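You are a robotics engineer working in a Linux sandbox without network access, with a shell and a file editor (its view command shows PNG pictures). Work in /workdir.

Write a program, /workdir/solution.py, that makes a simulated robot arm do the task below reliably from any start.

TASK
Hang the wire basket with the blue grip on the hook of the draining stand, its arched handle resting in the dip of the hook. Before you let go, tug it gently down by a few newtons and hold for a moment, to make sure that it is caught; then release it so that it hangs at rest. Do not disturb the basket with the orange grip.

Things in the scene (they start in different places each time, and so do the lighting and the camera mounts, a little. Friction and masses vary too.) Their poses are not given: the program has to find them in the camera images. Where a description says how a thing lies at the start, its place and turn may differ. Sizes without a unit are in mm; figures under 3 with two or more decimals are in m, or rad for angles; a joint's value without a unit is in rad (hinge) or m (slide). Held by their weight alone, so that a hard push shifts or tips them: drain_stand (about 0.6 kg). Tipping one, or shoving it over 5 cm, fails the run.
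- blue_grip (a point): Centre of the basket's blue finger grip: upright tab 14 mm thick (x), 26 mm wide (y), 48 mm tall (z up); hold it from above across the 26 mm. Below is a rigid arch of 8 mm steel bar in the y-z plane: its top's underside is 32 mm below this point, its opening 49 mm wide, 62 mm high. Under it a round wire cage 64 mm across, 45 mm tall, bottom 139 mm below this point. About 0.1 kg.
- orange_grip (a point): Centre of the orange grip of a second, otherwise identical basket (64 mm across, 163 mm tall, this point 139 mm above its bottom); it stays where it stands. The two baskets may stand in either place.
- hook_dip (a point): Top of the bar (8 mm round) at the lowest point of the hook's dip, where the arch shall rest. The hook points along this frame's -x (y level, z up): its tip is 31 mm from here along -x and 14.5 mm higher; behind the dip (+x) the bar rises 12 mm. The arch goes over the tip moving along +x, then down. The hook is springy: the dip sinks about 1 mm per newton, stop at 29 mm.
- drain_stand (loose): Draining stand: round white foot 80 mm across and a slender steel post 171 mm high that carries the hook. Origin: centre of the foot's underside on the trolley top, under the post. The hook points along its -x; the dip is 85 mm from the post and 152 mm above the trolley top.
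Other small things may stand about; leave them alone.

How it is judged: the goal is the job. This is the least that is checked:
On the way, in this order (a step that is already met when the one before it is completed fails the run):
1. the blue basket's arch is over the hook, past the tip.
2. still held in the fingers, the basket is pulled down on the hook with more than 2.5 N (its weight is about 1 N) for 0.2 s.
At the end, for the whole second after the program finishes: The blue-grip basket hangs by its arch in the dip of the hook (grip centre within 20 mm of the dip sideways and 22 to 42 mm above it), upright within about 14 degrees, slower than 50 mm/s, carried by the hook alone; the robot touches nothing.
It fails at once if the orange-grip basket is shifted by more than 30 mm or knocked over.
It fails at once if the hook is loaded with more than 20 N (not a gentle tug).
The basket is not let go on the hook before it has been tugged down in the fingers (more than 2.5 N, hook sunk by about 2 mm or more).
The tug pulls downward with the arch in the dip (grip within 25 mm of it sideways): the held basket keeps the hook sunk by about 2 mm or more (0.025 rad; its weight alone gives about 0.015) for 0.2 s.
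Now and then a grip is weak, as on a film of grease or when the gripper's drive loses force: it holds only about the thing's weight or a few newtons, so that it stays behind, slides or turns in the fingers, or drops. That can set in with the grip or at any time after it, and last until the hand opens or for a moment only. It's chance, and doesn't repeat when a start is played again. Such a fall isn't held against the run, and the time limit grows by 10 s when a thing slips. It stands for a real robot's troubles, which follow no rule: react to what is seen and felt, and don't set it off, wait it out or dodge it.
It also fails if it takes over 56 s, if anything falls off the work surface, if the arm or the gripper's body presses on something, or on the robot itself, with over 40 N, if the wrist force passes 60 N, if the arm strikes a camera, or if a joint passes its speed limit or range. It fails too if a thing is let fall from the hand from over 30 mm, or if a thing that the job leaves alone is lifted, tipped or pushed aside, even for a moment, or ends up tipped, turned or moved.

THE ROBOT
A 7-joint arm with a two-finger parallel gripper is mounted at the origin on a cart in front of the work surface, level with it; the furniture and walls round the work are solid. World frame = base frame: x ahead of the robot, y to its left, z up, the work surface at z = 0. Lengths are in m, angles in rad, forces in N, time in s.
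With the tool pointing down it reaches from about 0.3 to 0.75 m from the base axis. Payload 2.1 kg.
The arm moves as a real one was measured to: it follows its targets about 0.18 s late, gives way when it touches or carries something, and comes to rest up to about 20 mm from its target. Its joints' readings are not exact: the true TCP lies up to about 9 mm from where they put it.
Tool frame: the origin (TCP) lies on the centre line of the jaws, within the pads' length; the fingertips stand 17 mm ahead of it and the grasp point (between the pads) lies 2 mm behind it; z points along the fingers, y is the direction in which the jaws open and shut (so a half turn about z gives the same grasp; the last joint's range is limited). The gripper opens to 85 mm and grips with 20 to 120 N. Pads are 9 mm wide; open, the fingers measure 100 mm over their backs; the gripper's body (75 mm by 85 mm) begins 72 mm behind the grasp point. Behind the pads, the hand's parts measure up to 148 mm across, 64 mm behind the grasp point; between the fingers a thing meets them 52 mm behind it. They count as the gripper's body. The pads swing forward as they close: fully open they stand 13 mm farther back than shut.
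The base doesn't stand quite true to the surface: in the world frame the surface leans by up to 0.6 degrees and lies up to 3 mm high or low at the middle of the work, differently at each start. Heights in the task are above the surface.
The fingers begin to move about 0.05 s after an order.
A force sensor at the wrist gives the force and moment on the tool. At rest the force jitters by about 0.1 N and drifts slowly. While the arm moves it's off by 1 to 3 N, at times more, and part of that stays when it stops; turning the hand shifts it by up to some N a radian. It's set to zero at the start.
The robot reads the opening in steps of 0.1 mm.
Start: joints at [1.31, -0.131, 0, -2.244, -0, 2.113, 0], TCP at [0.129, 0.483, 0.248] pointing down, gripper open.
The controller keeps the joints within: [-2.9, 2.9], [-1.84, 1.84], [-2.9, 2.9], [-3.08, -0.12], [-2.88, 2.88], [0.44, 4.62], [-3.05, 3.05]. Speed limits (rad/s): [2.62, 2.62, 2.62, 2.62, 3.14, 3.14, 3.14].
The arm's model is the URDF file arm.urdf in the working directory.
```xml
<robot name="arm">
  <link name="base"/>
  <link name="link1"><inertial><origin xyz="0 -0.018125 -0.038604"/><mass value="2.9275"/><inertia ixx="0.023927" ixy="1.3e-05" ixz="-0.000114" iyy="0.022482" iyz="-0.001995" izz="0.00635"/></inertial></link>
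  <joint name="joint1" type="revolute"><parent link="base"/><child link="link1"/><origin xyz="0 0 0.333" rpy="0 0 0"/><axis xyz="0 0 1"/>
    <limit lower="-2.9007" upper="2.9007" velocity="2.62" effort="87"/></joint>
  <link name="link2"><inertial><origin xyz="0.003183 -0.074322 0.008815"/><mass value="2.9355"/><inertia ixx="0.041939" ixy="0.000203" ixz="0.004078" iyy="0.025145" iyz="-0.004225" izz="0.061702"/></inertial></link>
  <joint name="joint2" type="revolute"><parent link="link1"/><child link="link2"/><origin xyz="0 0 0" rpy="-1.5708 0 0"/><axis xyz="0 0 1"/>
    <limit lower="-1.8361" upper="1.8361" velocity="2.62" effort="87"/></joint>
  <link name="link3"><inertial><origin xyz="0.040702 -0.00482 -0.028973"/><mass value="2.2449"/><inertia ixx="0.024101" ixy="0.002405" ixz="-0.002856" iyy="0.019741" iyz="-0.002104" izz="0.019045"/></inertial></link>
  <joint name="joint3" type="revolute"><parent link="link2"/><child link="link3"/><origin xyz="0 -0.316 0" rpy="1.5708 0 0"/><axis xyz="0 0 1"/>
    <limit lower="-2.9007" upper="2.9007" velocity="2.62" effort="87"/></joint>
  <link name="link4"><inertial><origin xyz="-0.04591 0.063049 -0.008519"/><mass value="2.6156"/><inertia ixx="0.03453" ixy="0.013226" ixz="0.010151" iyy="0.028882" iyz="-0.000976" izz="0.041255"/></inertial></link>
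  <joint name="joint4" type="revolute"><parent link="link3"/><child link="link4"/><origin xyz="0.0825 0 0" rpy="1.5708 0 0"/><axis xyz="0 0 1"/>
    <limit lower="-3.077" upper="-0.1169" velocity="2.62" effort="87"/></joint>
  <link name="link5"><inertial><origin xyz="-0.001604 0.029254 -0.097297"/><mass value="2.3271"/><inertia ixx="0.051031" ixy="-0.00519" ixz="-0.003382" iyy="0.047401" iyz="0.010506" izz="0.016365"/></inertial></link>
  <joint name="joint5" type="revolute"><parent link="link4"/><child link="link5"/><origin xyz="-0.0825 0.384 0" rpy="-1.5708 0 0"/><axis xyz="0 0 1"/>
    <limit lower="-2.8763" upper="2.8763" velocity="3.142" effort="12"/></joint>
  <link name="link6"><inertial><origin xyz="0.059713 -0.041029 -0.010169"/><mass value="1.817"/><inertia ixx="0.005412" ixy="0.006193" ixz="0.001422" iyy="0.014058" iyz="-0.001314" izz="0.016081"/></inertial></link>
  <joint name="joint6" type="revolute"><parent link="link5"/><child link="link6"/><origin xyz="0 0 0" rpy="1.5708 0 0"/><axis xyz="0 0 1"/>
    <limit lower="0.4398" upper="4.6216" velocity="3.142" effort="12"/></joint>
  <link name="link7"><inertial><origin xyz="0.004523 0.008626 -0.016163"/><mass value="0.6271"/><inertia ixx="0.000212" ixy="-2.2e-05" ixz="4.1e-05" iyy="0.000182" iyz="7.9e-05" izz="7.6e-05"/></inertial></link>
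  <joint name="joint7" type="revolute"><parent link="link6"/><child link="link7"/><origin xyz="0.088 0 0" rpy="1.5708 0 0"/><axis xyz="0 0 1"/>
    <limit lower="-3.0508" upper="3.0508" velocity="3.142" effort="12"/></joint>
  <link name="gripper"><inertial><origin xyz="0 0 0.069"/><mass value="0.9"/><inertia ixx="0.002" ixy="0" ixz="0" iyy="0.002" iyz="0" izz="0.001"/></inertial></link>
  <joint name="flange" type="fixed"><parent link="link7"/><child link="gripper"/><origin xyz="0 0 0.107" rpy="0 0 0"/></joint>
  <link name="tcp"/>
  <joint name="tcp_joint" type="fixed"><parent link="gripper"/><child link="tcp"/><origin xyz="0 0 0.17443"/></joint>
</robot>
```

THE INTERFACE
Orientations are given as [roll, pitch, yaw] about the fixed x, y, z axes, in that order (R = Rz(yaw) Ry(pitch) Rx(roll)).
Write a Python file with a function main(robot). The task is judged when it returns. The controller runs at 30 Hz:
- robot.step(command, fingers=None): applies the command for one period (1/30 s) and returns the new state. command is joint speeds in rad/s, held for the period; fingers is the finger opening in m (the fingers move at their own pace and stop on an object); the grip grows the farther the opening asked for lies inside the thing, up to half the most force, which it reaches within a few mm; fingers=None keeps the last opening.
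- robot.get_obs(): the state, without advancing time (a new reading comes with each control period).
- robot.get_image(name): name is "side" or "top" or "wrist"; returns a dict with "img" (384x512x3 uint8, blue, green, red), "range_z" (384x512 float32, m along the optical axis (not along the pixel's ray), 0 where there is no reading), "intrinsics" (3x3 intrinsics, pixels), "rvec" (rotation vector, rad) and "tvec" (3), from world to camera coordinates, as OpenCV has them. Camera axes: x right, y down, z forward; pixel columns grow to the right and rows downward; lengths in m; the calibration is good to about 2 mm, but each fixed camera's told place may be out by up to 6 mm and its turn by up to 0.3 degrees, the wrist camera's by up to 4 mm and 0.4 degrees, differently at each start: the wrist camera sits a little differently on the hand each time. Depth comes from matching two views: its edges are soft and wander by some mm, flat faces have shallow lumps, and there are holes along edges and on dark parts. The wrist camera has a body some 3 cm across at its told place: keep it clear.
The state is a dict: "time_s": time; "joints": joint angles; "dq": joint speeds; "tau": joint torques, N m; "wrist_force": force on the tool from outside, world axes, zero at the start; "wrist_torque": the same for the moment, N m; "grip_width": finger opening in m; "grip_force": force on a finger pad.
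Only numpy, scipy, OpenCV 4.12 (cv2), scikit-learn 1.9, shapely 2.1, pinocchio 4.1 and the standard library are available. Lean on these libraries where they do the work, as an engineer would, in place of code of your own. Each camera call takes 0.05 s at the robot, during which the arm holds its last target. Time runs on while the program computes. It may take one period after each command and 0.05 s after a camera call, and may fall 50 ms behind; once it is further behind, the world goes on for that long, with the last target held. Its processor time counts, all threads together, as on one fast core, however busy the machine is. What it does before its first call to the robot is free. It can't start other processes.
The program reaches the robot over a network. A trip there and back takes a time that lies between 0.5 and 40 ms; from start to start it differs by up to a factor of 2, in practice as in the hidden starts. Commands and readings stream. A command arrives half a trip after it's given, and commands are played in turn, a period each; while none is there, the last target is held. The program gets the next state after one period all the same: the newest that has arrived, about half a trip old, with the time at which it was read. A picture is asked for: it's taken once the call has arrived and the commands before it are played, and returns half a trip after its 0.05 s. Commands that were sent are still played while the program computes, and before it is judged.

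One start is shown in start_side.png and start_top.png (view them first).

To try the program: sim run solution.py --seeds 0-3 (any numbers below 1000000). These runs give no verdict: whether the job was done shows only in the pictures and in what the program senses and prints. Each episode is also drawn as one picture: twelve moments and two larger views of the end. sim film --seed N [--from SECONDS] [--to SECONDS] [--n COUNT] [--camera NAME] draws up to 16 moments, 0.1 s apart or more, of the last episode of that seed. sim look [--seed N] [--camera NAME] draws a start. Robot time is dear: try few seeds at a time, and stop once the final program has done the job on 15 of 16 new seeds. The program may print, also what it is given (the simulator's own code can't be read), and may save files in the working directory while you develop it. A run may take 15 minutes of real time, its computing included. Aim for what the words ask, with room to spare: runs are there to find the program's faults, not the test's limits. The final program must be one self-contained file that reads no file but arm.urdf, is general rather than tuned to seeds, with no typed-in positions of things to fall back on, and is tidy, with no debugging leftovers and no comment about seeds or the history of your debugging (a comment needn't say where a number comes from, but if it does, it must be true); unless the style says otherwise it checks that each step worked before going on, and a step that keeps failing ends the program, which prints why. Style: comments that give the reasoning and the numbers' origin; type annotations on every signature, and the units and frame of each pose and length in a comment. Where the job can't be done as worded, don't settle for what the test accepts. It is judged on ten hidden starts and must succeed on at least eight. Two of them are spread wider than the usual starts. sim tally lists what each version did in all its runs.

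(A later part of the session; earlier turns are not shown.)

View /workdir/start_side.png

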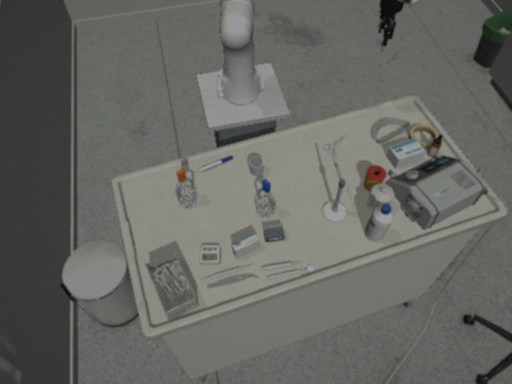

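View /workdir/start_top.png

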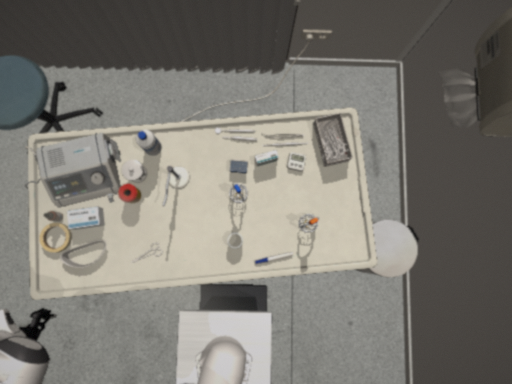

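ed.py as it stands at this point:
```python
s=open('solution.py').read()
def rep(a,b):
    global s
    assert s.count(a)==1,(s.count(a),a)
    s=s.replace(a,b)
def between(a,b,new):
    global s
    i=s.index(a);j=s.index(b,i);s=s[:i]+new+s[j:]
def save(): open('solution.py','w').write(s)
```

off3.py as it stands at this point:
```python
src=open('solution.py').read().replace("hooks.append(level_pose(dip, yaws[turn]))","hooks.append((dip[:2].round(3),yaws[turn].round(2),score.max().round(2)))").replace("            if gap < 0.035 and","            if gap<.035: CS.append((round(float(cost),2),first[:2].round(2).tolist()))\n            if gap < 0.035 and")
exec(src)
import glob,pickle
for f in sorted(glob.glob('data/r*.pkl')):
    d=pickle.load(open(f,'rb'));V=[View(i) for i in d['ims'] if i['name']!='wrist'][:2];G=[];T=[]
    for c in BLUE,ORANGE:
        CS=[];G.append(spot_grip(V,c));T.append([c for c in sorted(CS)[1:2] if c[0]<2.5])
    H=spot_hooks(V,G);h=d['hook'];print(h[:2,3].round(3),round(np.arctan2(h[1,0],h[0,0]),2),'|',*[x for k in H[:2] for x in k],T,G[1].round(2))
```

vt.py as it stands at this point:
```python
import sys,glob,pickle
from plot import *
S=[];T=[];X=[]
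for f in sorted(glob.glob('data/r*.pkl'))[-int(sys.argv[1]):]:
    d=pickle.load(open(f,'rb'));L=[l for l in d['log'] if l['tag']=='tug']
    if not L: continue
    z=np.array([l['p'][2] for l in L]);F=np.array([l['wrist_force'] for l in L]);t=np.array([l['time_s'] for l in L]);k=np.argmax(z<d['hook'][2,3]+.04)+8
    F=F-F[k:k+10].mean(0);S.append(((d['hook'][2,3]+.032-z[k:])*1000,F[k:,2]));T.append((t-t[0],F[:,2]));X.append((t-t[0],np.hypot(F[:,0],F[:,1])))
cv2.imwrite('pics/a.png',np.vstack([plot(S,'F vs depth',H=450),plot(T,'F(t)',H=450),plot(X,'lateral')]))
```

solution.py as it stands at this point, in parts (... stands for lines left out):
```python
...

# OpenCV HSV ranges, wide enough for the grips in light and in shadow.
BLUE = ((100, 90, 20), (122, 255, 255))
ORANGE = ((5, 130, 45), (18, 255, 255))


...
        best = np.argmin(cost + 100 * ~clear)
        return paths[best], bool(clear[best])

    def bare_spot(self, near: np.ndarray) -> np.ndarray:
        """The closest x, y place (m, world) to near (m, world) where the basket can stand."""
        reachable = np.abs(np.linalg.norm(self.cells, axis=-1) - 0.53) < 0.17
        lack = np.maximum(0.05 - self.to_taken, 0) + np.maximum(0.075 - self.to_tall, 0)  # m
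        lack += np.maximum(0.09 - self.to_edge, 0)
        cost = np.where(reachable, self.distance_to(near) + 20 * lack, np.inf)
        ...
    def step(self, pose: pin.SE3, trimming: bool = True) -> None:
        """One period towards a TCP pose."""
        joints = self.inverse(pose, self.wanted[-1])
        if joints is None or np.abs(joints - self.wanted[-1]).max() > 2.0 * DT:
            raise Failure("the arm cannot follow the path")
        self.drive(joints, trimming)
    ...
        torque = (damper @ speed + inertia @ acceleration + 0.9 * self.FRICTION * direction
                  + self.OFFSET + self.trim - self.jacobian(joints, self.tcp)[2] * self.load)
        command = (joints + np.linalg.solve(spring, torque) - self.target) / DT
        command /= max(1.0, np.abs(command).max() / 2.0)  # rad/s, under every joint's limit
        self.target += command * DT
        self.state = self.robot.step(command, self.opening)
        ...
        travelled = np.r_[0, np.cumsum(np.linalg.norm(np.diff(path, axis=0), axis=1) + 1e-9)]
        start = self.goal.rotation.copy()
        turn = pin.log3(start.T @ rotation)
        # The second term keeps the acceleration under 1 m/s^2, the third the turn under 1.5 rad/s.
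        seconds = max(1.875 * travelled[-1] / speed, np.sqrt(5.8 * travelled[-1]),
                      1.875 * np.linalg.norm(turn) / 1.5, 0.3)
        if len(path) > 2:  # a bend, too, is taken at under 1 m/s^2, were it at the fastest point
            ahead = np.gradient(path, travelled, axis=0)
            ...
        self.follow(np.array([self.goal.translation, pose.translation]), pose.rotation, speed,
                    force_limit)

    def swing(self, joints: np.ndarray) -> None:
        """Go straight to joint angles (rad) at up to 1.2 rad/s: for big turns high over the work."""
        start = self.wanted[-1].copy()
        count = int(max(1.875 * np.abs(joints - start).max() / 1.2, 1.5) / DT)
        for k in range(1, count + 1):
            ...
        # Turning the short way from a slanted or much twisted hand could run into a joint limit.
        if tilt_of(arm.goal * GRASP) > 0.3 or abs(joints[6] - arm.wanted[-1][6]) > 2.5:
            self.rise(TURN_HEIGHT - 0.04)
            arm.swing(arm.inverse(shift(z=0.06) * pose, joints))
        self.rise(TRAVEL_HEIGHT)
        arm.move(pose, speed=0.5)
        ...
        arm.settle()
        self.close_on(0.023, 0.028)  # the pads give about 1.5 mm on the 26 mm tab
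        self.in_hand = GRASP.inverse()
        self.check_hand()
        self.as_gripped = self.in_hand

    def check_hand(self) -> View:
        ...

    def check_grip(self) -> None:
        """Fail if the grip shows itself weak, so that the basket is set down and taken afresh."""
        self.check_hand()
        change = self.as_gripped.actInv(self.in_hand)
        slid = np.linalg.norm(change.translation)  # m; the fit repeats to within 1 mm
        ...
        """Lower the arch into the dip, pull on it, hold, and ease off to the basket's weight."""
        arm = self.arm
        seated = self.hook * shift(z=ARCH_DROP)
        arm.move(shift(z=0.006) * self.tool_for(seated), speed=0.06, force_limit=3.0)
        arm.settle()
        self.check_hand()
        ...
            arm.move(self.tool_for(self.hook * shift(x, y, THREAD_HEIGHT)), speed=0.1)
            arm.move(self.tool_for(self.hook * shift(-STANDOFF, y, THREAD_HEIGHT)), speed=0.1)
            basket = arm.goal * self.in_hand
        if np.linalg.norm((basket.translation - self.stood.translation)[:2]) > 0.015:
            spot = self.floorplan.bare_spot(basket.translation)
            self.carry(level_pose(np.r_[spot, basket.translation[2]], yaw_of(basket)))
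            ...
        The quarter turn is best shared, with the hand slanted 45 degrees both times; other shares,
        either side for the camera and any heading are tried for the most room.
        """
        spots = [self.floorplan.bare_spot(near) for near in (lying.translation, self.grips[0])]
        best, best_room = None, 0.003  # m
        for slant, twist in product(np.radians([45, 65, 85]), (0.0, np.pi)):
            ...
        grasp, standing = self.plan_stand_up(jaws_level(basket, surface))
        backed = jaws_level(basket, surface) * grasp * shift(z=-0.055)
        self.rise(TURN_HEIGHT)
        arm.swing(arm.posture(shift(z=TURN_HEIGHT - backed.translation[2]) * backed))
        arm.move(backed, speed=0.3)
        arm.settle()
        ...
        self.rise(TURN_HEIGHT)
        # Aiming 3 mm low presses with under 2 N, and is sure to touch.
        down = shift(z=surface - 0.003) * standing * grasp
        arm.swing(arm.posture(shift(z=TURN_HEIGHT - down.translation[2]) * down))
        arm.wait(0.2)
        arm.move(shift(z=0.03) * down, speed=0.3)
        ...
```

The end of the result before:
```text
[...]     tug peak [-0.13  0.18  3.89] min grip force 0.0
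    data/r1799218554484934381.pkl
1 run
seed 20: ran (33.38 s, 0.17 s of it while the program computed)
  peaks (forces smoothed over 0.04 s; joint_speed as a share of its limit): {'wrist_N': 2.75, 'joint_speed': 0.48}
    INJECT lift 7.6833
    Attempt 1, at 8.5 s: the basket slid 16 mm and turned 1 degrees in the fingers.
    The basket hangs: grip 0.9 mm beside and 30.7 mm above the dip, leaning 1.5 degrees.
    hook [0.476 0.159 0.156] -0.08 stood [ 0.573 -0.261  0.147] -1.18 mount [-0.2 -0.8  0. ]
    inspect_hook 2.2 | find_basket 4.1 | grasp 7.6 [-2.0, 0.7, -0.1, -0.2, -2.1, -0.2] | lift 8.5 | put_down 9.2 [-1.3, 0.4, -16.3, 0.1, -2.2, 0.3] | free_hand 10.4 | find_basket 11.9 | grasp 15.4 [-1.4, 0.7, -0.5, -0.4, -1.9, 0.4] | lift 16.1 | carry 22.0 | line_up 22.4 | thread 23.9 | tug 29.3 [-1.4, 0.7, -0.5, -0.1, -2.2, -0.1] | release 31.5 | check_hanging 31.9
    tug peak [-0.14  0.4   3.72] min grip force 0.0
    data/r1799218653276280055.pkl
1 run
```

```bash
cd /workdir; python3 - <<'E'
from ed import *
rep("ORANGE = ((5, 130, 45), (18, 255, 255))","ORANGE = ((5, 110, 40), (19, 255, 255))")
rep('''    def bare_spot(self, near: np.ndarray) -> np.ndarray:
        """The closest x, y place (m, world) to near (m, world) where the basket can stand."""''','''    def bare_spot(self, near: np.ndarray, room: float) -> np.ndarray:
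        """The x, y (m, world) closest to near where the basket can stand, room (m) from tall things."""''')
rep("np.maximum(0.075 - self.to_tall, 0)","np.maximum(room - self.to_tall, 0)")
rep("self.floorplan.bare_spot(near) for near in (lying.translation, self.grips[0])]","self.floorplan.bare_spot(near, room=0.09)\n                 for near in (lying.translation, self.grips[0])]")
between("        if np.linalg.norm((basket.translation - self.stood","            self.check_hand()\n            basket",'''        spot = self.floorplan.bare_spot(basket.translation, room=0.05)
        known_bare = np.array([spot, self.stood.translation[:2]])  # m, world
        if np.linalg.norm(known_bare - basket.translation[:2], axis=1).min() > 0.008:
            height = self.hook.translation[2] + THREAD_HEIGHT  # m, world: over the small things
            self.carry(level_pose(np.r_[spot, height], yaw_of(basket)))
''')
rep("arm.move(shift(z=0.006) * self.tool_for(seated), speed=0.06, force_limit=3.0)",'''hover = shift(z=0.006) * self.tool_for(seated)
        if hover.translation[2] < arm.goal.translation[2]:  # else it has slid onto the hook
            arm.move(hover, speed=0.05, force_limit=2.5)''')
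rep("max() > 2.0 * DT:","max() > self.TOP_SPEED * DT:")
rep("np.abs(command).max() / 2.0)  # rad/s, under every joint's limit","np.abs(command).max() / self.TOP_SPEED)")
rep("    DELAY = 3 ","    TOP_SPEED = 2.3  # rad/s, under every joint's limit\n    DELAY = 3 ")
rep("the turn under 1.5 rad/s","the turn under 1.3 rad/s");rep("np.linalg.norm(turn) / 1.5","np.linalg.norm(turn) / 1.3")
rep('''    def swing(self, joints: np.ndarray) -> None:
        """Go straight to joint angles (rad) at up to 1.2 rad/s: for big turns high over the work."""
''','''    def swing(self, pose: pin.SE3) -> None:
        """Go to a TCP pose straight in joint space, at up to 1.2 rad/s: for big turns high up."""
        joints = self.posture(pose)
        if joints is None:
            raise Failure("the pose is out of the arm's reach")
''')
rep("arm.swing(arm.inverse(shift(z=0.06) * pose, joints))","arm.swing(shift(z=0.06) * pose)")
rep("arm.swing(arm.posture(shift(z=TURN_HEIGHT - backed.translation[2]) * backed))","arm.swing(shift(z=TURN_HEIGHT - backed.translation[2]) * backed)")
rep("arm.swing(arm.posture(shift(z=TURN_HEIGHT - down.translation[2]) * down))","arm.swing(shift(z=TURN_HEIGHT - down.translation[2]) * down)")
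save()
E
python3 off3.py | cut -c1-150 | tail -26; awk 'length>100{print FILENAME": "FNR": "length}' solution.py; sed -n '/^class Job/,$p' solution.py
(cat solution.py harness.py; echo "TAG,START,LEN,FORCE='thread',38,9999,0.25"; cat inj_weak.py) > devA.py
(cat solution.py harness.py; cat <<'E'
_c=Job.check_hanging
def c2(self):
    Job.check_hanging=_c;raise Failure('INJECTED: regrasp on hook')
Job.check_hanging=c2
E
) > devB.py
for p in "A 21" "B 22"; do set -- $p; sim run dev$1.py --seeds $2 | grep -v "printed\|drawn"; done; python3 vt.py 6
```

View /workdir/pics/a.png

```text
[0.598 0.187] -0.07 | [0.59  0.196] -0.07 1.99 [0.678 0.202] 0.84 0.8 [[], []] [ 0.48 -0.22  0.14]
[0.496 0.055] -0.04 | [0.5  0.06] 0.0 1.92 [0.56  0.059] 3.07 1.49 [[], []] [ 0.55 -0.08  0.14]
[0.589 0.067] 0.23 | [0.592 0.077] 0.21 1.76 [0.653 0.093] -2.93 1.37 [[], []] [ 0.53 -0.1   0.14]
[0.498 0.086] -0.01 | [0.495 0.091] -0.07 1.84 [0.618 0.065] 2.72 0.7 [[], []] [ 0.48 -0.32  0.14]
[0.513 0.174] -0.05 | [0.51  0.175] 0.0 1.6 [0.63  0.156] 2.79 1.12 [[], []] [ 0.56 -0.31  0.14]
[0.623 0.1  ] -0.02 | [0.61  0.106] -0.07 1.52 [0.693 0.092] 2.93 1.16 [[], []] [ 0.51 -0.12  0.14]
[0.537 0.147] -0.29 | [0.532 0.153] -0.21 1.57 [0.585 0.141] 2.79 1.34 [[], []] [ 0.53 -0.1   0.14]
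[0.58  0.122] -0.13 | [0.577 0.128] -0.21 1.64 [0.652 0.112] 2.86 1.27 [[], []] [ 0.53 -0.27  0.14]
[-0.306  0.123] 3.0 | [0.633 0.118] -0.28 1.55 [0.777 0.189] 2.02 0.7 [[], []] [ 0.58 -0.27  0.14]
[0.58  0.122] -0.13 | [0.577 0.128] -0.21 1.64 [0.652 0.112] 2.86 1.27 [[], []] [ 0.53 -0.27  0.14]
[0.574 0.119] 0.06 | [0.57 0.13] 0.0 1.78 [0.688 0.117] 2.93 1.08 [[], []] [ 0.49 -0.11  0.14]
[0.503 0.105] -0.19 | [0.497 0.108] -0.21 1.59 [0.587 0.082] 2.86 1.31 [[], []] [ 0.55 -0.12  0.14]
[0.601 0.114] 0.11 | [0.596 0.118] 0.14 2.18 [0.665 0.125] -3.14 1.23 [[], []] [ 0.48 -0.11  0.14]
[0.534 0.149] -0.23 | [0.527 0.153] -0.21 1.64 [0.487 0.163] -0.21 1.17 [[], [(2.43, [0.55, 0.33])]] [ 0.51 -0.23  0.14]
[0.547 0.209] -0.25 | [0.543 0.213] -0.28 1.46 [0.578 0.207] 2.93 1.26 [[], []] [ 0.52 -0.26  0.14]
[0.536 0.153] 0.08 | [0.53 0.16] 0.0 1.31 [0.653 0.14 ] 2.72 0.94 [[], []] [ 0.54 -0.31  0.14]
[0.583 0.088] 0.03 | [0.58  0.094] 0.07 1.68 [0.649 0.093] 3.0 1.13 [[], []] [ 0.49 -0.17  0.14]
[0.553 0.235] -0.21 | [0.552 0.233] -0.21 1.72 [0.648 0.205] 2.72 1.09 [[], []] [ 0.52 -0.31  0.14]
[0.498 0.088] -0.04 | [0.495 0.091] -0.07 1.84 [0.618 0.065] 2.72 0.7 [[], []] [ 0.48 -0.32  0.14]
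[0.537 0.147] -0.29 | [0.532 0.153] -0.21 1.57 [0.585 0.141] 2.79 1.34 [[], []] [ 0.53 -0.1   0.14]
[0.623 0.1  ] -0.01 | [0.61  0.106] -0.07 1.52 [0.693 0.092] 2.93 1.16 [[], []] [ 0.51 -0.12  0.14]
[0.514 0.174] -0.03 | [0.51  0.175] 0.0 1.6 [0.63  0.156] 2.79 1.12 [[], []] [ 0.56 -0.31  0.14]
[0.465 0.054] -0.24 | [0.463 0.058] -0.28 1.58 [0.57  0.021] 2.79 1.16 [[], []] [ 0.48 -0.12  0.14]
[0.461 0.07 ] 0.25 | [0.453 0.077] 0.28 1.81 [0.575 0.08 ] 2.65 0.67 [[], []] [ 0.5  -0.27  0.14]
[0.518 0.111] -0.04 | [0.515 0.121] -0.07 1.49 [0.607 0.107] 2.86 0.98 [[], []] [ 0.5  -0.25  0.14]
[0.476 0.159] -0.08 | [0.471 0.157] -0.14 1.69 [0.527 0.147] 2.86 1.31 [[], []] [ 0.49 -0.33  0.14]
solution.py: 513: 101
solution.py: 559: 104
solution.py: 1165: 101
class Job:
    """The steps of the task, each checked before the next."""

    def __init__(self, robot: Any) -> None:
        self.arm = Arm(robot)
        views = [View(robot.get_image(name)) for name in ("top", "side")]
        self.top = views[0]
        self.grips = [spot_grip(views, BLUE), spot_grip(views, ORANGE)]  # m, world, at the start
        self.hook_guesses = deque(spot_hooks(views, self.grips))
        self.hook = self.hook_guesses[0]
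        self.hook_measured = False
        self.floorplan = Floorplan(self.top, *self.grips, self.hook)
        self.blue = self.grips[0]  # m, world: where the blue grip is thought to be
        self.stood = level_pose(self.blue, 0.0)  # the basket, where it was last picked up
        self.in_hand = GRASP.inverse()  # the basket's pose in the tool frame
        self.as_gripped = self.in_hand  # the same, just after the fingers closed

    def run(self) -> None:
        """Do the job, starting over from wherever the basket is when a step fails."""
        for attempt in range(ATTEMPTS):
            try:
                if attempt:
                    self.free_hand()
                if not self.hook_measured:
                    self.inspect_hook()
                basket = self.find_basket()
                if tilt_of(basket) > 0.4 and not self.is_on_hook(basket):
                    self.stand_up(basket)
                    basket = self.find_basket()
                self.grasp(basket)
                if not self.is_on_hook(basket):
                    self.lift()
                    self.carry(self.hook * shift(x=-STANDOFF, z=THREAD_HEIGHT))
                    self.line_up()
                self.thread()
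                self.tug()
                self.release()
                self.check_hanging()
                return
            except Failure as why:
                print(f"Attempt {attempt + 1}, at {self.arm.state['time_s']:.1f} s: {why}.")
        raise Failure(f"{ATTEMPTS} attempts failed")

    def rise(self, height: float) -> None:
        """Take the TCP straight up to about height (m, world), unless it is there already."""
        arm = self.arm
        if arm.goal.translation[2] < height - 0.025:
            arm.move(shift(z=height - arm.goal.translation[2]) * arm.goal, speed=0.3)

    def travel(self, pose: pin.SE3) -> None:
        """Take the empty hand over everything to a downward TCP pose above the work."""
        arm = self.arm
        joints = arm.posture(pose)
        if joints is None:
            raise Failure("the place is out of the arm's reach")
        # Turning the short way from a slanted or much twisted hand could run into a joint limit.
        if tilt_of(arm.goal * GRASP) > 0.3 or abs(joints[6] - arm.wanted[-1][6]) > 2.5:
            self.rise(TURN_HEIGHT - 0.04)
            arm.swing(shift(z=0.06) * pose)
        self.rise(TRAVEL_HEIGHT)
        arm.move(pose, speed=0.5)
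        arm.settle()

    def inspect_hook(self) -> None:
        """Measure the hook from above its dip, close to the arm's pose in the tug."""
        guess = self.hook_guesses[0]
        self.hook_guesses.rotate(-1)  # should this one fail, the next is tried next
        self.travel(guess * shift(x=0.01, z=0.09) * GRASP)
        hook = measure_hook(self.arm.look()[0], guess)
        if np.linalg.norm(hook.translation - self.hook.translation) > 0.025:
            self.floorplan = Floorplan(self.top, *self.grips, hook)
        self.hook, self.hook_guesses, self.hook_measured = hook, deque([hook]), True

    def is_on_hook(self, basket: pin.SE3) -> bool:
        """Whether the basket hangs on the hook's bar, in the dip or not."""
        x, y, z = to_frame(self.hook, basket.translation)  # m, hook frame
        return bool(-0.04 < x < POST_X and abs(y) < 0.025 and z > 0.015)

    def find_basket(self) -> pin.SE3:
        """The basket's pose, seen from just above where it should be, or else from higher up."""
        arm = self.arm
        arm.opening = OPEN
        bearing = np.arctan2(self.blue[1], self.blue[0])  # rad, world
        above = level_pose(np.r_[self.blue[:2], max(self.blue[2], GRIP_HEIGHT)], bearing)
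        # Offsets (m) outward, sideways and up. A basket that falls over ends within about 0.2 m.
        for offset in ((0, 0, 0.105), (0, 0, 0.22), (-0.1, 0, 0.22), (0.1, 0, 0.22)):
            pose = above * shift(*offset) * GRASP
            if arm.posture(pose) is None:
                continue
            self.travel(pose)
            basket = recognise_basket(arm.look()[0], self.blue)
            if basket is not None:
                self.blue = basket.translation.copy()
                if basket.rotation[:2, 0] @ self.blue[:2] < 0:  # half a turn looks the same
                    basket = basket * level_pose(np.zeros(3), np.pi)
                return basket
        raise Failure("the wrist camera cannot find the blue basket")

    def close_on(self, least: float, most: float) -> None:
        """Shut the fingers, slowly at the end, and check that they hold least to most (m)."""
        arm = self.arm
        arm.set_fingers(0.033, 0.25)
        arm.set_fingers(SHUT, 0.7)
        width = arm.state["grip_width"]  # m
        if not least < width < most:
            raise Failure(f"the fingers closed to {width * 1000:.1f} mm, which is not the tab")
        if arm.state["grip_force"] < FIRM:
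            raise Failure("the grip is slack")
        arm.holding, arm.load = True, -WEIGHT

    def grasp(self, basket: pin.SE3) -> None:
        """Line up over the upright basket, measure it again, and take its tab across the width."""
        arm = self.arm
        if tilt_of(basket) > 0.6:
            raise Failure("the basket is too far from upright to be gripped from above")
        if np.linalg.norm((arm.goal.translation - basket.translation)[:2]) > 0.03:
            self.travel(level_pose(basket.translation + 0.105 * UP, yaw_of(basket)) * GRASP)
        # The fingertips are 25 mm above the tab here.
        arm.move(level_pose(basket.translation + 0.062 * UP, yaw_of(basket)) * GRASP)
        arm.settle()
        view, _ = arm.look()
        basket = measure_basket(view, blue_tab(view, basket.translation, within=0.04), basket)
        # A lean under 5 degrees is within the fit's error, and the basket stands level.
        level = level_pose(basket.translation, yaw_of(basket))
        self.stood = level if tilt_of(basket) < 0.09 else basket
        arm.move(self.stood * GRASP, speed=0.15, force_limit=5.0)
        arm.settle()
        self.close_on(0.023, 0.028)  # the pads give about 1.5 mm on the 26 mm tab
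        self.in_hand = GRASP.inverse()
        self.check_hand()
        self.as_gripped = self.in_hand

    def check_hand(self) -> View:
        """Measure how the basket sits in the fingers; returns the picture used."""
        view, tool = self.arm.look()
        expected = tool * self.in_hand
        tab = blue_tab(view, expected.translation, within=0.06)
        # It slides mostly along the fingers, and the tab's top shows how far.
        slide = np.percentile(to_frame(expected, tab.points)[:, 2], 95) - TAB_HALF[2]  # m
        basket = measure_basket(view, tab, expected * shift(z=slide))
        self.in_hand = tool.actInv(basket)
        return view

    def tool_for(self, basket: pin.SE3) -> pin.SE3:
        """The TCP pose that puts the held basket at a pose."""
        return basket * self.in_hand.inverse()

    def check_grip(self) -> None:
        """Fail if the grip shows itself weak, so that the basket is set down and taken afresh."""
        self.check_hand()
        change = self.as_gripped.actInv(self.in_hand)
        slid = np.linalg.norm(change.translation)  # m; the fit repeats to within 1 mm
        turned = np.linalg.norm(pin.log3(change.rotation))  # rad
        if slid > 0.004 or turned > 0.12:
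            raise Failure(f"the basket slid {slid * 1000:.0f} mm and turned "
                          f"{np.degrees(turned):.0f} degrees in the fingers")
        if self.arm.state["grip_force"] < FIRM:
            raise Failure("the grip has gone slack")

    def lift(self) -> None:
        """Raise the basket 15 mm and check that it came along."""
        self.arm.move(shift(z=0.015) * self.arm.goal, speed=0.06)
        self.arm.settle()
        self.check_grip()

    def carry(self, basket: pin.SE3) -> None:
        """Bring the held basket to a pose at threading height, round tall things or over them."""
        arm = self.arm
        end = self.tool_for(basket)
        places, clear = self.floorplan.route(arm.goal.translation[:2], end.translation[:2])
        # 0.12 m more takes the basket's bottom from 79 mm to over the stand's 171 mm.
        height = end.translation[2] + (0.0 if clear else 0.12)  # m, world
        arm.move(shift(z=height - arm.goal.translation[2]) * arm.goal, speed=0.2)
        arm.follow(np.c_[places, np.full(len(places), height)], end.rotation, speed=0.25,
                   force_limit=6.0)
        if not clear:
            arm.move(end, speed=0.2)
        arm.settle()

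    def line_up(self) -> None:
        """Before the tip, check the grip and put the arch's opening in line with the hook."""
        self.check_grip()
        self.arm.move(self.tool_for(self.hook * shift(x=-STANDOFF, z=THREAD_HEIGHT)), speed=0.1)

    def thread(self) -> None:
        """Bring the arch over the dip, and check that the tip has come through it."""
        arm = self.arm
        arm.move(self.tool_for(self.hook * shift(z=THREAD_HEIGHT)), speed=0.1, force_limit=3.0)
        arm.settle()
        # The camera is on the tip's side of the arch, so a tip that has come through is in view.
        view = self.check_hand()
        local = to_frame(self.hook, view.points[view.solid()])  # m, hook frame
        tip = local[np.linalg.norm(local - HOOK_LINE[0], axis=1) < 0.015]
        if np.sum(np.abs(hook_distance(tip)) < 0.003) < 25:
            self.hook_measured = False
            raise Failure("the hook's tip does not show through the arch")

    def press(self, baseline: float, wanted: float, hold: float, touch: float) -> None:
        """Move down, or up, until the hook bears wanted (N) and has done so for hold (s).

        baseline (N) is the force read with the basket hanging free in the fingers; touch (m,
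        world) is the TCP height at which the arch should meet the hook.
        """
        arm = self.arm
        load = arm.lift_force() - baseline  # N, on the hook
        sense = np.sign(wanted - load)
        steady = 0.0  # s
        for _ in range(round(14 / DT)):
            height = arm.pose().translation[2]  # m, world
            gap = wanted - load  # N
            if touch - height > 0.007 and load < WEIGHT / 2:
                self.hook_measured = False
                raise Failure("the hook did not catch the arch")
            # A tab that slides in a weak grip stops when the fingertips meet the arch. The TCP is
            # then 11 mm below the grip's centre, so the pull can still be made; lower is wrong.
            if height < self.hook.translation[2] + ARCH_DROP - 0.024:
                break
            # With the hook's 1 mm/N, 2 mm/s per N closes the gap in about 0.5 s. The goal stops
            # 0.3 N early, which the lagging arm makes up.
            speed = np.clip(0.002 * gap, -0.008, 0.008) if abs(gap) > 0.3 else 0.0  # m/s, down
            if speed > 0 and touch - height > 0.001 * load + 0.004:  # sliding: do not creep
                speed = min(2.5 * speed, 0.005)
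            arm.load = float(np.clip(load, 0, TUG_LOAD)) - WEIGHT
            arm.step(shift(z=-speed * DT) * arm.goal, trimming=False)
            load += 0.4 * (arm.lift_force() - baseline - load)
            steady = steady + DT if sense * (wanted - load) < 0.4 else 0.0
            if steady >= hold:
                return
        raise Failure(f"the load on the hook would not stay at {wanted} N")

    def tug(self) -> None:
        """Lower the arch into the dip, pull on it, hold, and ease off to the basket's weight."""
        arm = self.arm
        seated = self.hook * shift(z=ARCH_DROP)
        hover = shift(z=0.006) * self.tool_for(seated)
        if hover.translation[2] < arm.goal.translation[2]:  # else it has slid onto the hook
            arm.move(hover, speed=0.05, force_limit=2.5)
        arm.settle()
        self.check_hand()
        # The sensor's offset changes with brisk moves, so it is read here, just before touching.
        baseline = arm.wait(0.35)
        touch = self.tool_for(seated).translation[2]  # m, world
        if arm.pose().translation[2] - touch < 0.001:
            # It has slid down onto the hook, which already bears some part of its weight.
            baseline -= WEIGHT / 2
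        self.press(baseline, TUG_LOAD, TUG_HOLD, touch)
        self.press(baseline, WEIGHT, 0.1, -np.inf)

    def release(self) -> None:
        """Open slowly and draw the hand straight up, clear of the tab."""
        arm = self.arm
        arm.holding, arm.load = False, 0.0
        self.blue = (self.hook * shift(z=ARCH_DROP)).translation.copy()
        arm.set_fingers(0.032, 0.6)
        arm.set_fingers(OPEN, 0.3)
        if arm.state["grip_width"] < OPEN - 0.005:
            raise Failure("the fingers did not open")
        arm.move(shift(z=self.blue[2] + 0.065 - arm.goal.translation[2]) * arm.goal, speed=0.15)
        arm.settle()

    def check_hanging(self) -> None:
        """Watch until the basket hangs still, and check that it is upright in the dip."""
        basket = self.hook * shift(z=ARCH_DROP)
        # The grip and the arch's foot (m, world) in four pictures, which take about 0.5 s.
        recent: deque[np.ndarray] = deque(maxlen=4)
        for _ in range(25):
            view, _ = self.arm.look()
            basket = measure_basket(view, blue_tab(view, basket.translation, within=0.05), basket)
            recent.append(np.r_[basket.translation, (basket * shift(z=ARCH_FOOT)).translation])
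            # A swing of +-2 mm at this pendulum's 10 rad/s or so is 20 mm/s.
            if len(recent) == recent.maxlen and np.ptp(recent, axis=0).max() < 0.004:
                break
            self.arm.wait(2 * DT)
        else:
            print("The basket is still swinging.")
        x, y, z = to_frame(self.hook, np.mean(recent, axis=0)[:3])  # m, hook frame
        if np.hypot(x, y) > 0.015 or abs(z - ARCH_DROP) > 0.008 or tilt_of(basket) > 0.2:
            raise Failure("the basket does not hang upright in the dip")
        print(f"The basket hangs: grip {np.hypot(x, y) * 1000:.1f} mm beside and {z * 1000:.1f} mm "
              f"above the dip, leaning {np.degrees(tilt_of(basket)):.1f} degrees.")

    def put_down(self) -> None:
        """Stand the held basket on the surface, taking it off the hook first if need be."""
        arm = self.arm
        arm.load = -WEIGHT
        self.check_hand()
        basket = arm.goal * self.in_hand
        x, y, _ = to_frame(self.hook, basket.translation)  # m, hook frame
        if -STANDOFF + 0.01 < x < POST_X and abs(y) < 0.03:
            arm.move(self.tool_for(self.hook * shift(x, y, THREAD_HEIGHT)), speed=0.1)
            arm.move(self.tool_for(self.hook * shift(-STANDOFF, y, THREAD_HEIGHT)), speed=0.1)
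            basket = arm.goal * self.in_hand
        spot = self.floorplan.bare_spot(basket.translation, room=0.05)
        known_bare = np.array([spot, self.stood.translation[:2]])  # m, world
        if np.linalg.norm(known_bare - basket.translation[:2], axis=1).min() > 0.008:
            height = self.hook.translation[2] + THREAD_HEIGHT  # m, world: over the small things
            self.carry(level_pose(np.r_[spot, height], yaw_of(basket)))
            self.check_hand()
            basket = arm.goal * self.in_hand
        surface = surface_height(arm.look()[0])  # m, world
        # 2 mm lower than the surface presses with about 1 N, and is sure to touch.
        standing = np.r_[basket.translation[:2], surface + GRIP_HEIGHT - 0.002]
        arm.move(self.tool_for(level_pose(standing, yaw_of(basket))), speed=0.1)
        arm.wait(0.2, trimming=False)

    def free_hand(self) -> None:
        """After a failure, get the hand empty and open without dropping the basket."""
        arm = self.arm
        if arm.holding:
            self.put_down()
        if arm.opening is not None and arm.opening < OPEN:
            self.blue = np.r_[arm.pose().translation[:2], GRIP_HEIGHT]
            self.let_go()

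    def let_go(self) -> None:
        """Open the fingers and draw them back along their own length, off the tab."""
        arm = self.arm
        arm.holding, arm.load = False, 0.0
        arm.set_fingers(OPEN, 0.4)
        arm.move(arm.goal * shift(z=-0.055), speed=0.2)

    def room_for(self, pose: pin.SE3) -> float:
        """The hand's least gap (m) from other things at a TCP pose and on the way down to it.

        It is -inf if the arm cannot take these poses in comfort.
        """
        backed = pose * shift(z=-0.055)
        high = [shift(z=TURN_HEIGHT - low.translation[2]) * low for low in (pose, backed)]
        postures = [self.arm.posture(each) for each in (pose, backed, *high)]
        if any(joints is None for joints in postures) or np.ptp(postures, axis=0).max() > 1.2:
            return -np.inf
        balls = np.vstack([self.arm.balls(joints) for joints in postures[:2]])
        return min(self.floorplan.clearance(balls), np.min(balls[:, 2] - balls[:, 3]) + 0.02)

    def plan_stand_up(self, lying: pin.SE3) -> tuple[pin.SE3, pin.SE3]:
        """The grasp (tool pose, basket frame) for a lying basket, and the pose to stand it in.

        The quarter turn is best shared, with the hand slanted 45 degrees both times; other shares,
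        either side for the camera and any heading are tried for the most room.
        """
        spots = [self.floorplan.bare_spot(near, room=0.09)
                 for near in (lying.translation, self.grips[0])]
        best, best_room = None, 0.003  # m
        for slant, twist in product(np.radians([45, 65, 85]), (0.0, np.pi)):
            grasp = (pin.SE3(pin.exp3(np.array([0, slant, 0])), np.zeros(3)) * GRASP
                     * level_pose(np.zeros(3), twist))
            picking = self.room_for(lying * grasp)
            for spot, heading in product(spots, np.radians(np.arange(0, 360, 45))):
                if picking <= best_room or best_room >= 0.02:  # no better, or no need for better
                    break
                standing = level_pose(np.r_[spot, GRIP_HEIGHT], heading)
                room = min(picking, self.room_for(standing * grasp))
                if room > best_room:
                    best, best_room = (grasp, standing), room
        if best is None:
            raise Failure("the basket has fallen over where the hand has no room to stand it up")
        return best

    def stand_up(self, basket: pin.SE3) -> None:
        """Take a fallen basket by its tab, turn it upright in the air and stand it down."""
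        arm = self.arm
        view, _ = arm.look()
        surface = surface_height(view)  # m, world
        self.floorplan.add_close_look(view, basket)
        grasp, standing = self.plan_stand_up(jaws_level(basket, surface))
        backed = jaws_level(basket, surface) * grasp * shift(z=-0.055)
        self.rise(TURN_HEIGHT)
        arm.swing(shift(z=TURN_HEIGHT - backed.translation[2]) * backed)
        arm.move(backed, speed=0.3)
        arm.settle()
        view, _ = arm.look()
        basket = measure_basket(view, blue_tab(view, basket.translation, within=0.04), basket)
        arm.move(jaws_level(basket, surface) * grasp, speed=0.12, force_limit=6.0)
        arm.settle()
        self.close_on(0.011, 0.031)  # the basket may have rolled: from the thickness to the diagonal
        self.in_hand = grasp.inverse()
        self.rise(TURN_HEIGHT)
        # Aiming 3 mm low presses with under 2 N, and is sure to touch.
        down = shift(z=surface - 0.003) * standing * grasp
        arm.swing(shift(z=TURN_HEIGHT - down.translation[2]) * down)
        arm.wait(0.2)
        arm.move(shift(z=0.03) * down, speed=0.3)
        arm.move(down, speed=0.05)
        arm.wait(0.3, trimming=False)
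        self.blue = standing.translation.copy()
        self.let_go()


def main(robot: Any) -> None:
    """Entry point."""
    try:
        Job(robot).run()
    except Failure as why:
        print(f"Giving up: {why}.")
seed 21: ran (27.72 s)
  peaks (forces smoothed over 0.04 s; joint_speed as a share of its limit): {'wrist_N': 2.47, 'joint_speed': 0.41}
    numpy/_core/fromnumeric.py:3860: RuntimeWarning: Mean of empty slice.
      return _methods._mean(a, axis=axis, dtype=dtype,
    numpy/_core/_methods.py:136: RuntimeWarning: invalid value encountered in divide
      ret = um.true_divide(
    Attempt 1, at 8.7 s: the grip has gone slack.
    INJECT thread 21.9417
    Attempt 2, at 23.1 s: the hand ran into something.
    Attempt 3, at 26.1 s: the wrist camera does not see the blue grip.
    Attempt 4, at 26.1 s: the wrist camera does not see the blue grip.
    Attempt 5, at 26.1 s: the wrist camera does not see the blue grip.
    Giving up: 5 attempts failed.
    hook [0.584 0.12  0.157] 0.32 stood [ 0.458 -0.181  0.146] -1.3 mount [ 0.6 -0.3  0. ]
    inspect_hook 2.5 | find_basket 4.2 | grasp 8.0 [-1.4, 0.3, -0.4, -0.0, -1.1, 0.6] | lift 8.7 | put_down 9.4 [-1.4, 0.3, -0.4, 0.3, -1.2, 0.4] | free_hand 10.6 | find_basket 12.6 | grasp 16.4 [-0.7, 0.2, -0.6, -0.2, -1.1, 0.9] | lift 17.1 | carry 20.3 | line_up 20.7 | thread 22.2 | tug 23.1 [-0.7, 0.2, -0.4, -0.0, -1.1, 0.6] | carry 26.1 | put_down 26.1 [-0.7, 0.4, -17.8, 0.3, -0.9, 0.4] | free_hand 26.1 | put_down 26.1 [-0.7, 0.4, -17.8, 0.3, -0.9, 0.4] | free_hand 26.1 | put_down 26.1 [-0.7, 0.4, -17.8, 0.3, -0.9, 0.4] | free_hand 26.1
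    tug peak [nan nan nan] min grip force 0.0
    data/r1799218858916064335.pkl
1 run
seed 22: ran (36.69 s, 0.07 s of it while the program computed)
  peaks (forces smoothed over 0.04 s; joint_speed as a share of its limit): {'wrist_N': 3.1, 'joint_speed': 0.42}
    Attempt 1, at 22.0 s: INJECTED: regrasp on hook.
    The basket hangs: grip 0.2 mm beside and 30.5 mm above the dip, leaning 1.4 degrees.
    hook [0.48  0.157 0.153] -0.01 stood [0.48  0.157 0.184] 0.01 mount [-1.3 -0.   0. ]
    inspect_hook 2.3 | find_basket 3.9 | grasp 7.1 [-0.9, 0.1, -0.8, 0.0, -0.6, -0.1] | lift 7.9 | carry 12.2 | line_up 12.6 | thread 14.2 | tug 19.8 [-0.9, 0.1, -0.8, -0.3, -0.7, 0.2] | release 22.0 | free_hand 22.0 | find_basket 22.9 | grasp 26.2 [-0.7, 0.2, -0.6, -0.0, -0.8, 0.0] | thread 27.1 | tug 32.5 [-0.7, 0.1, -0.9, -0.0, -0.6, -0.3] | release 34.7 | check_hanging 35.2
    tug peak [-0.3   0.32  4.42] min grip force 58.781550526472444
    data/r1799219008387314719.pkl
1 run
```

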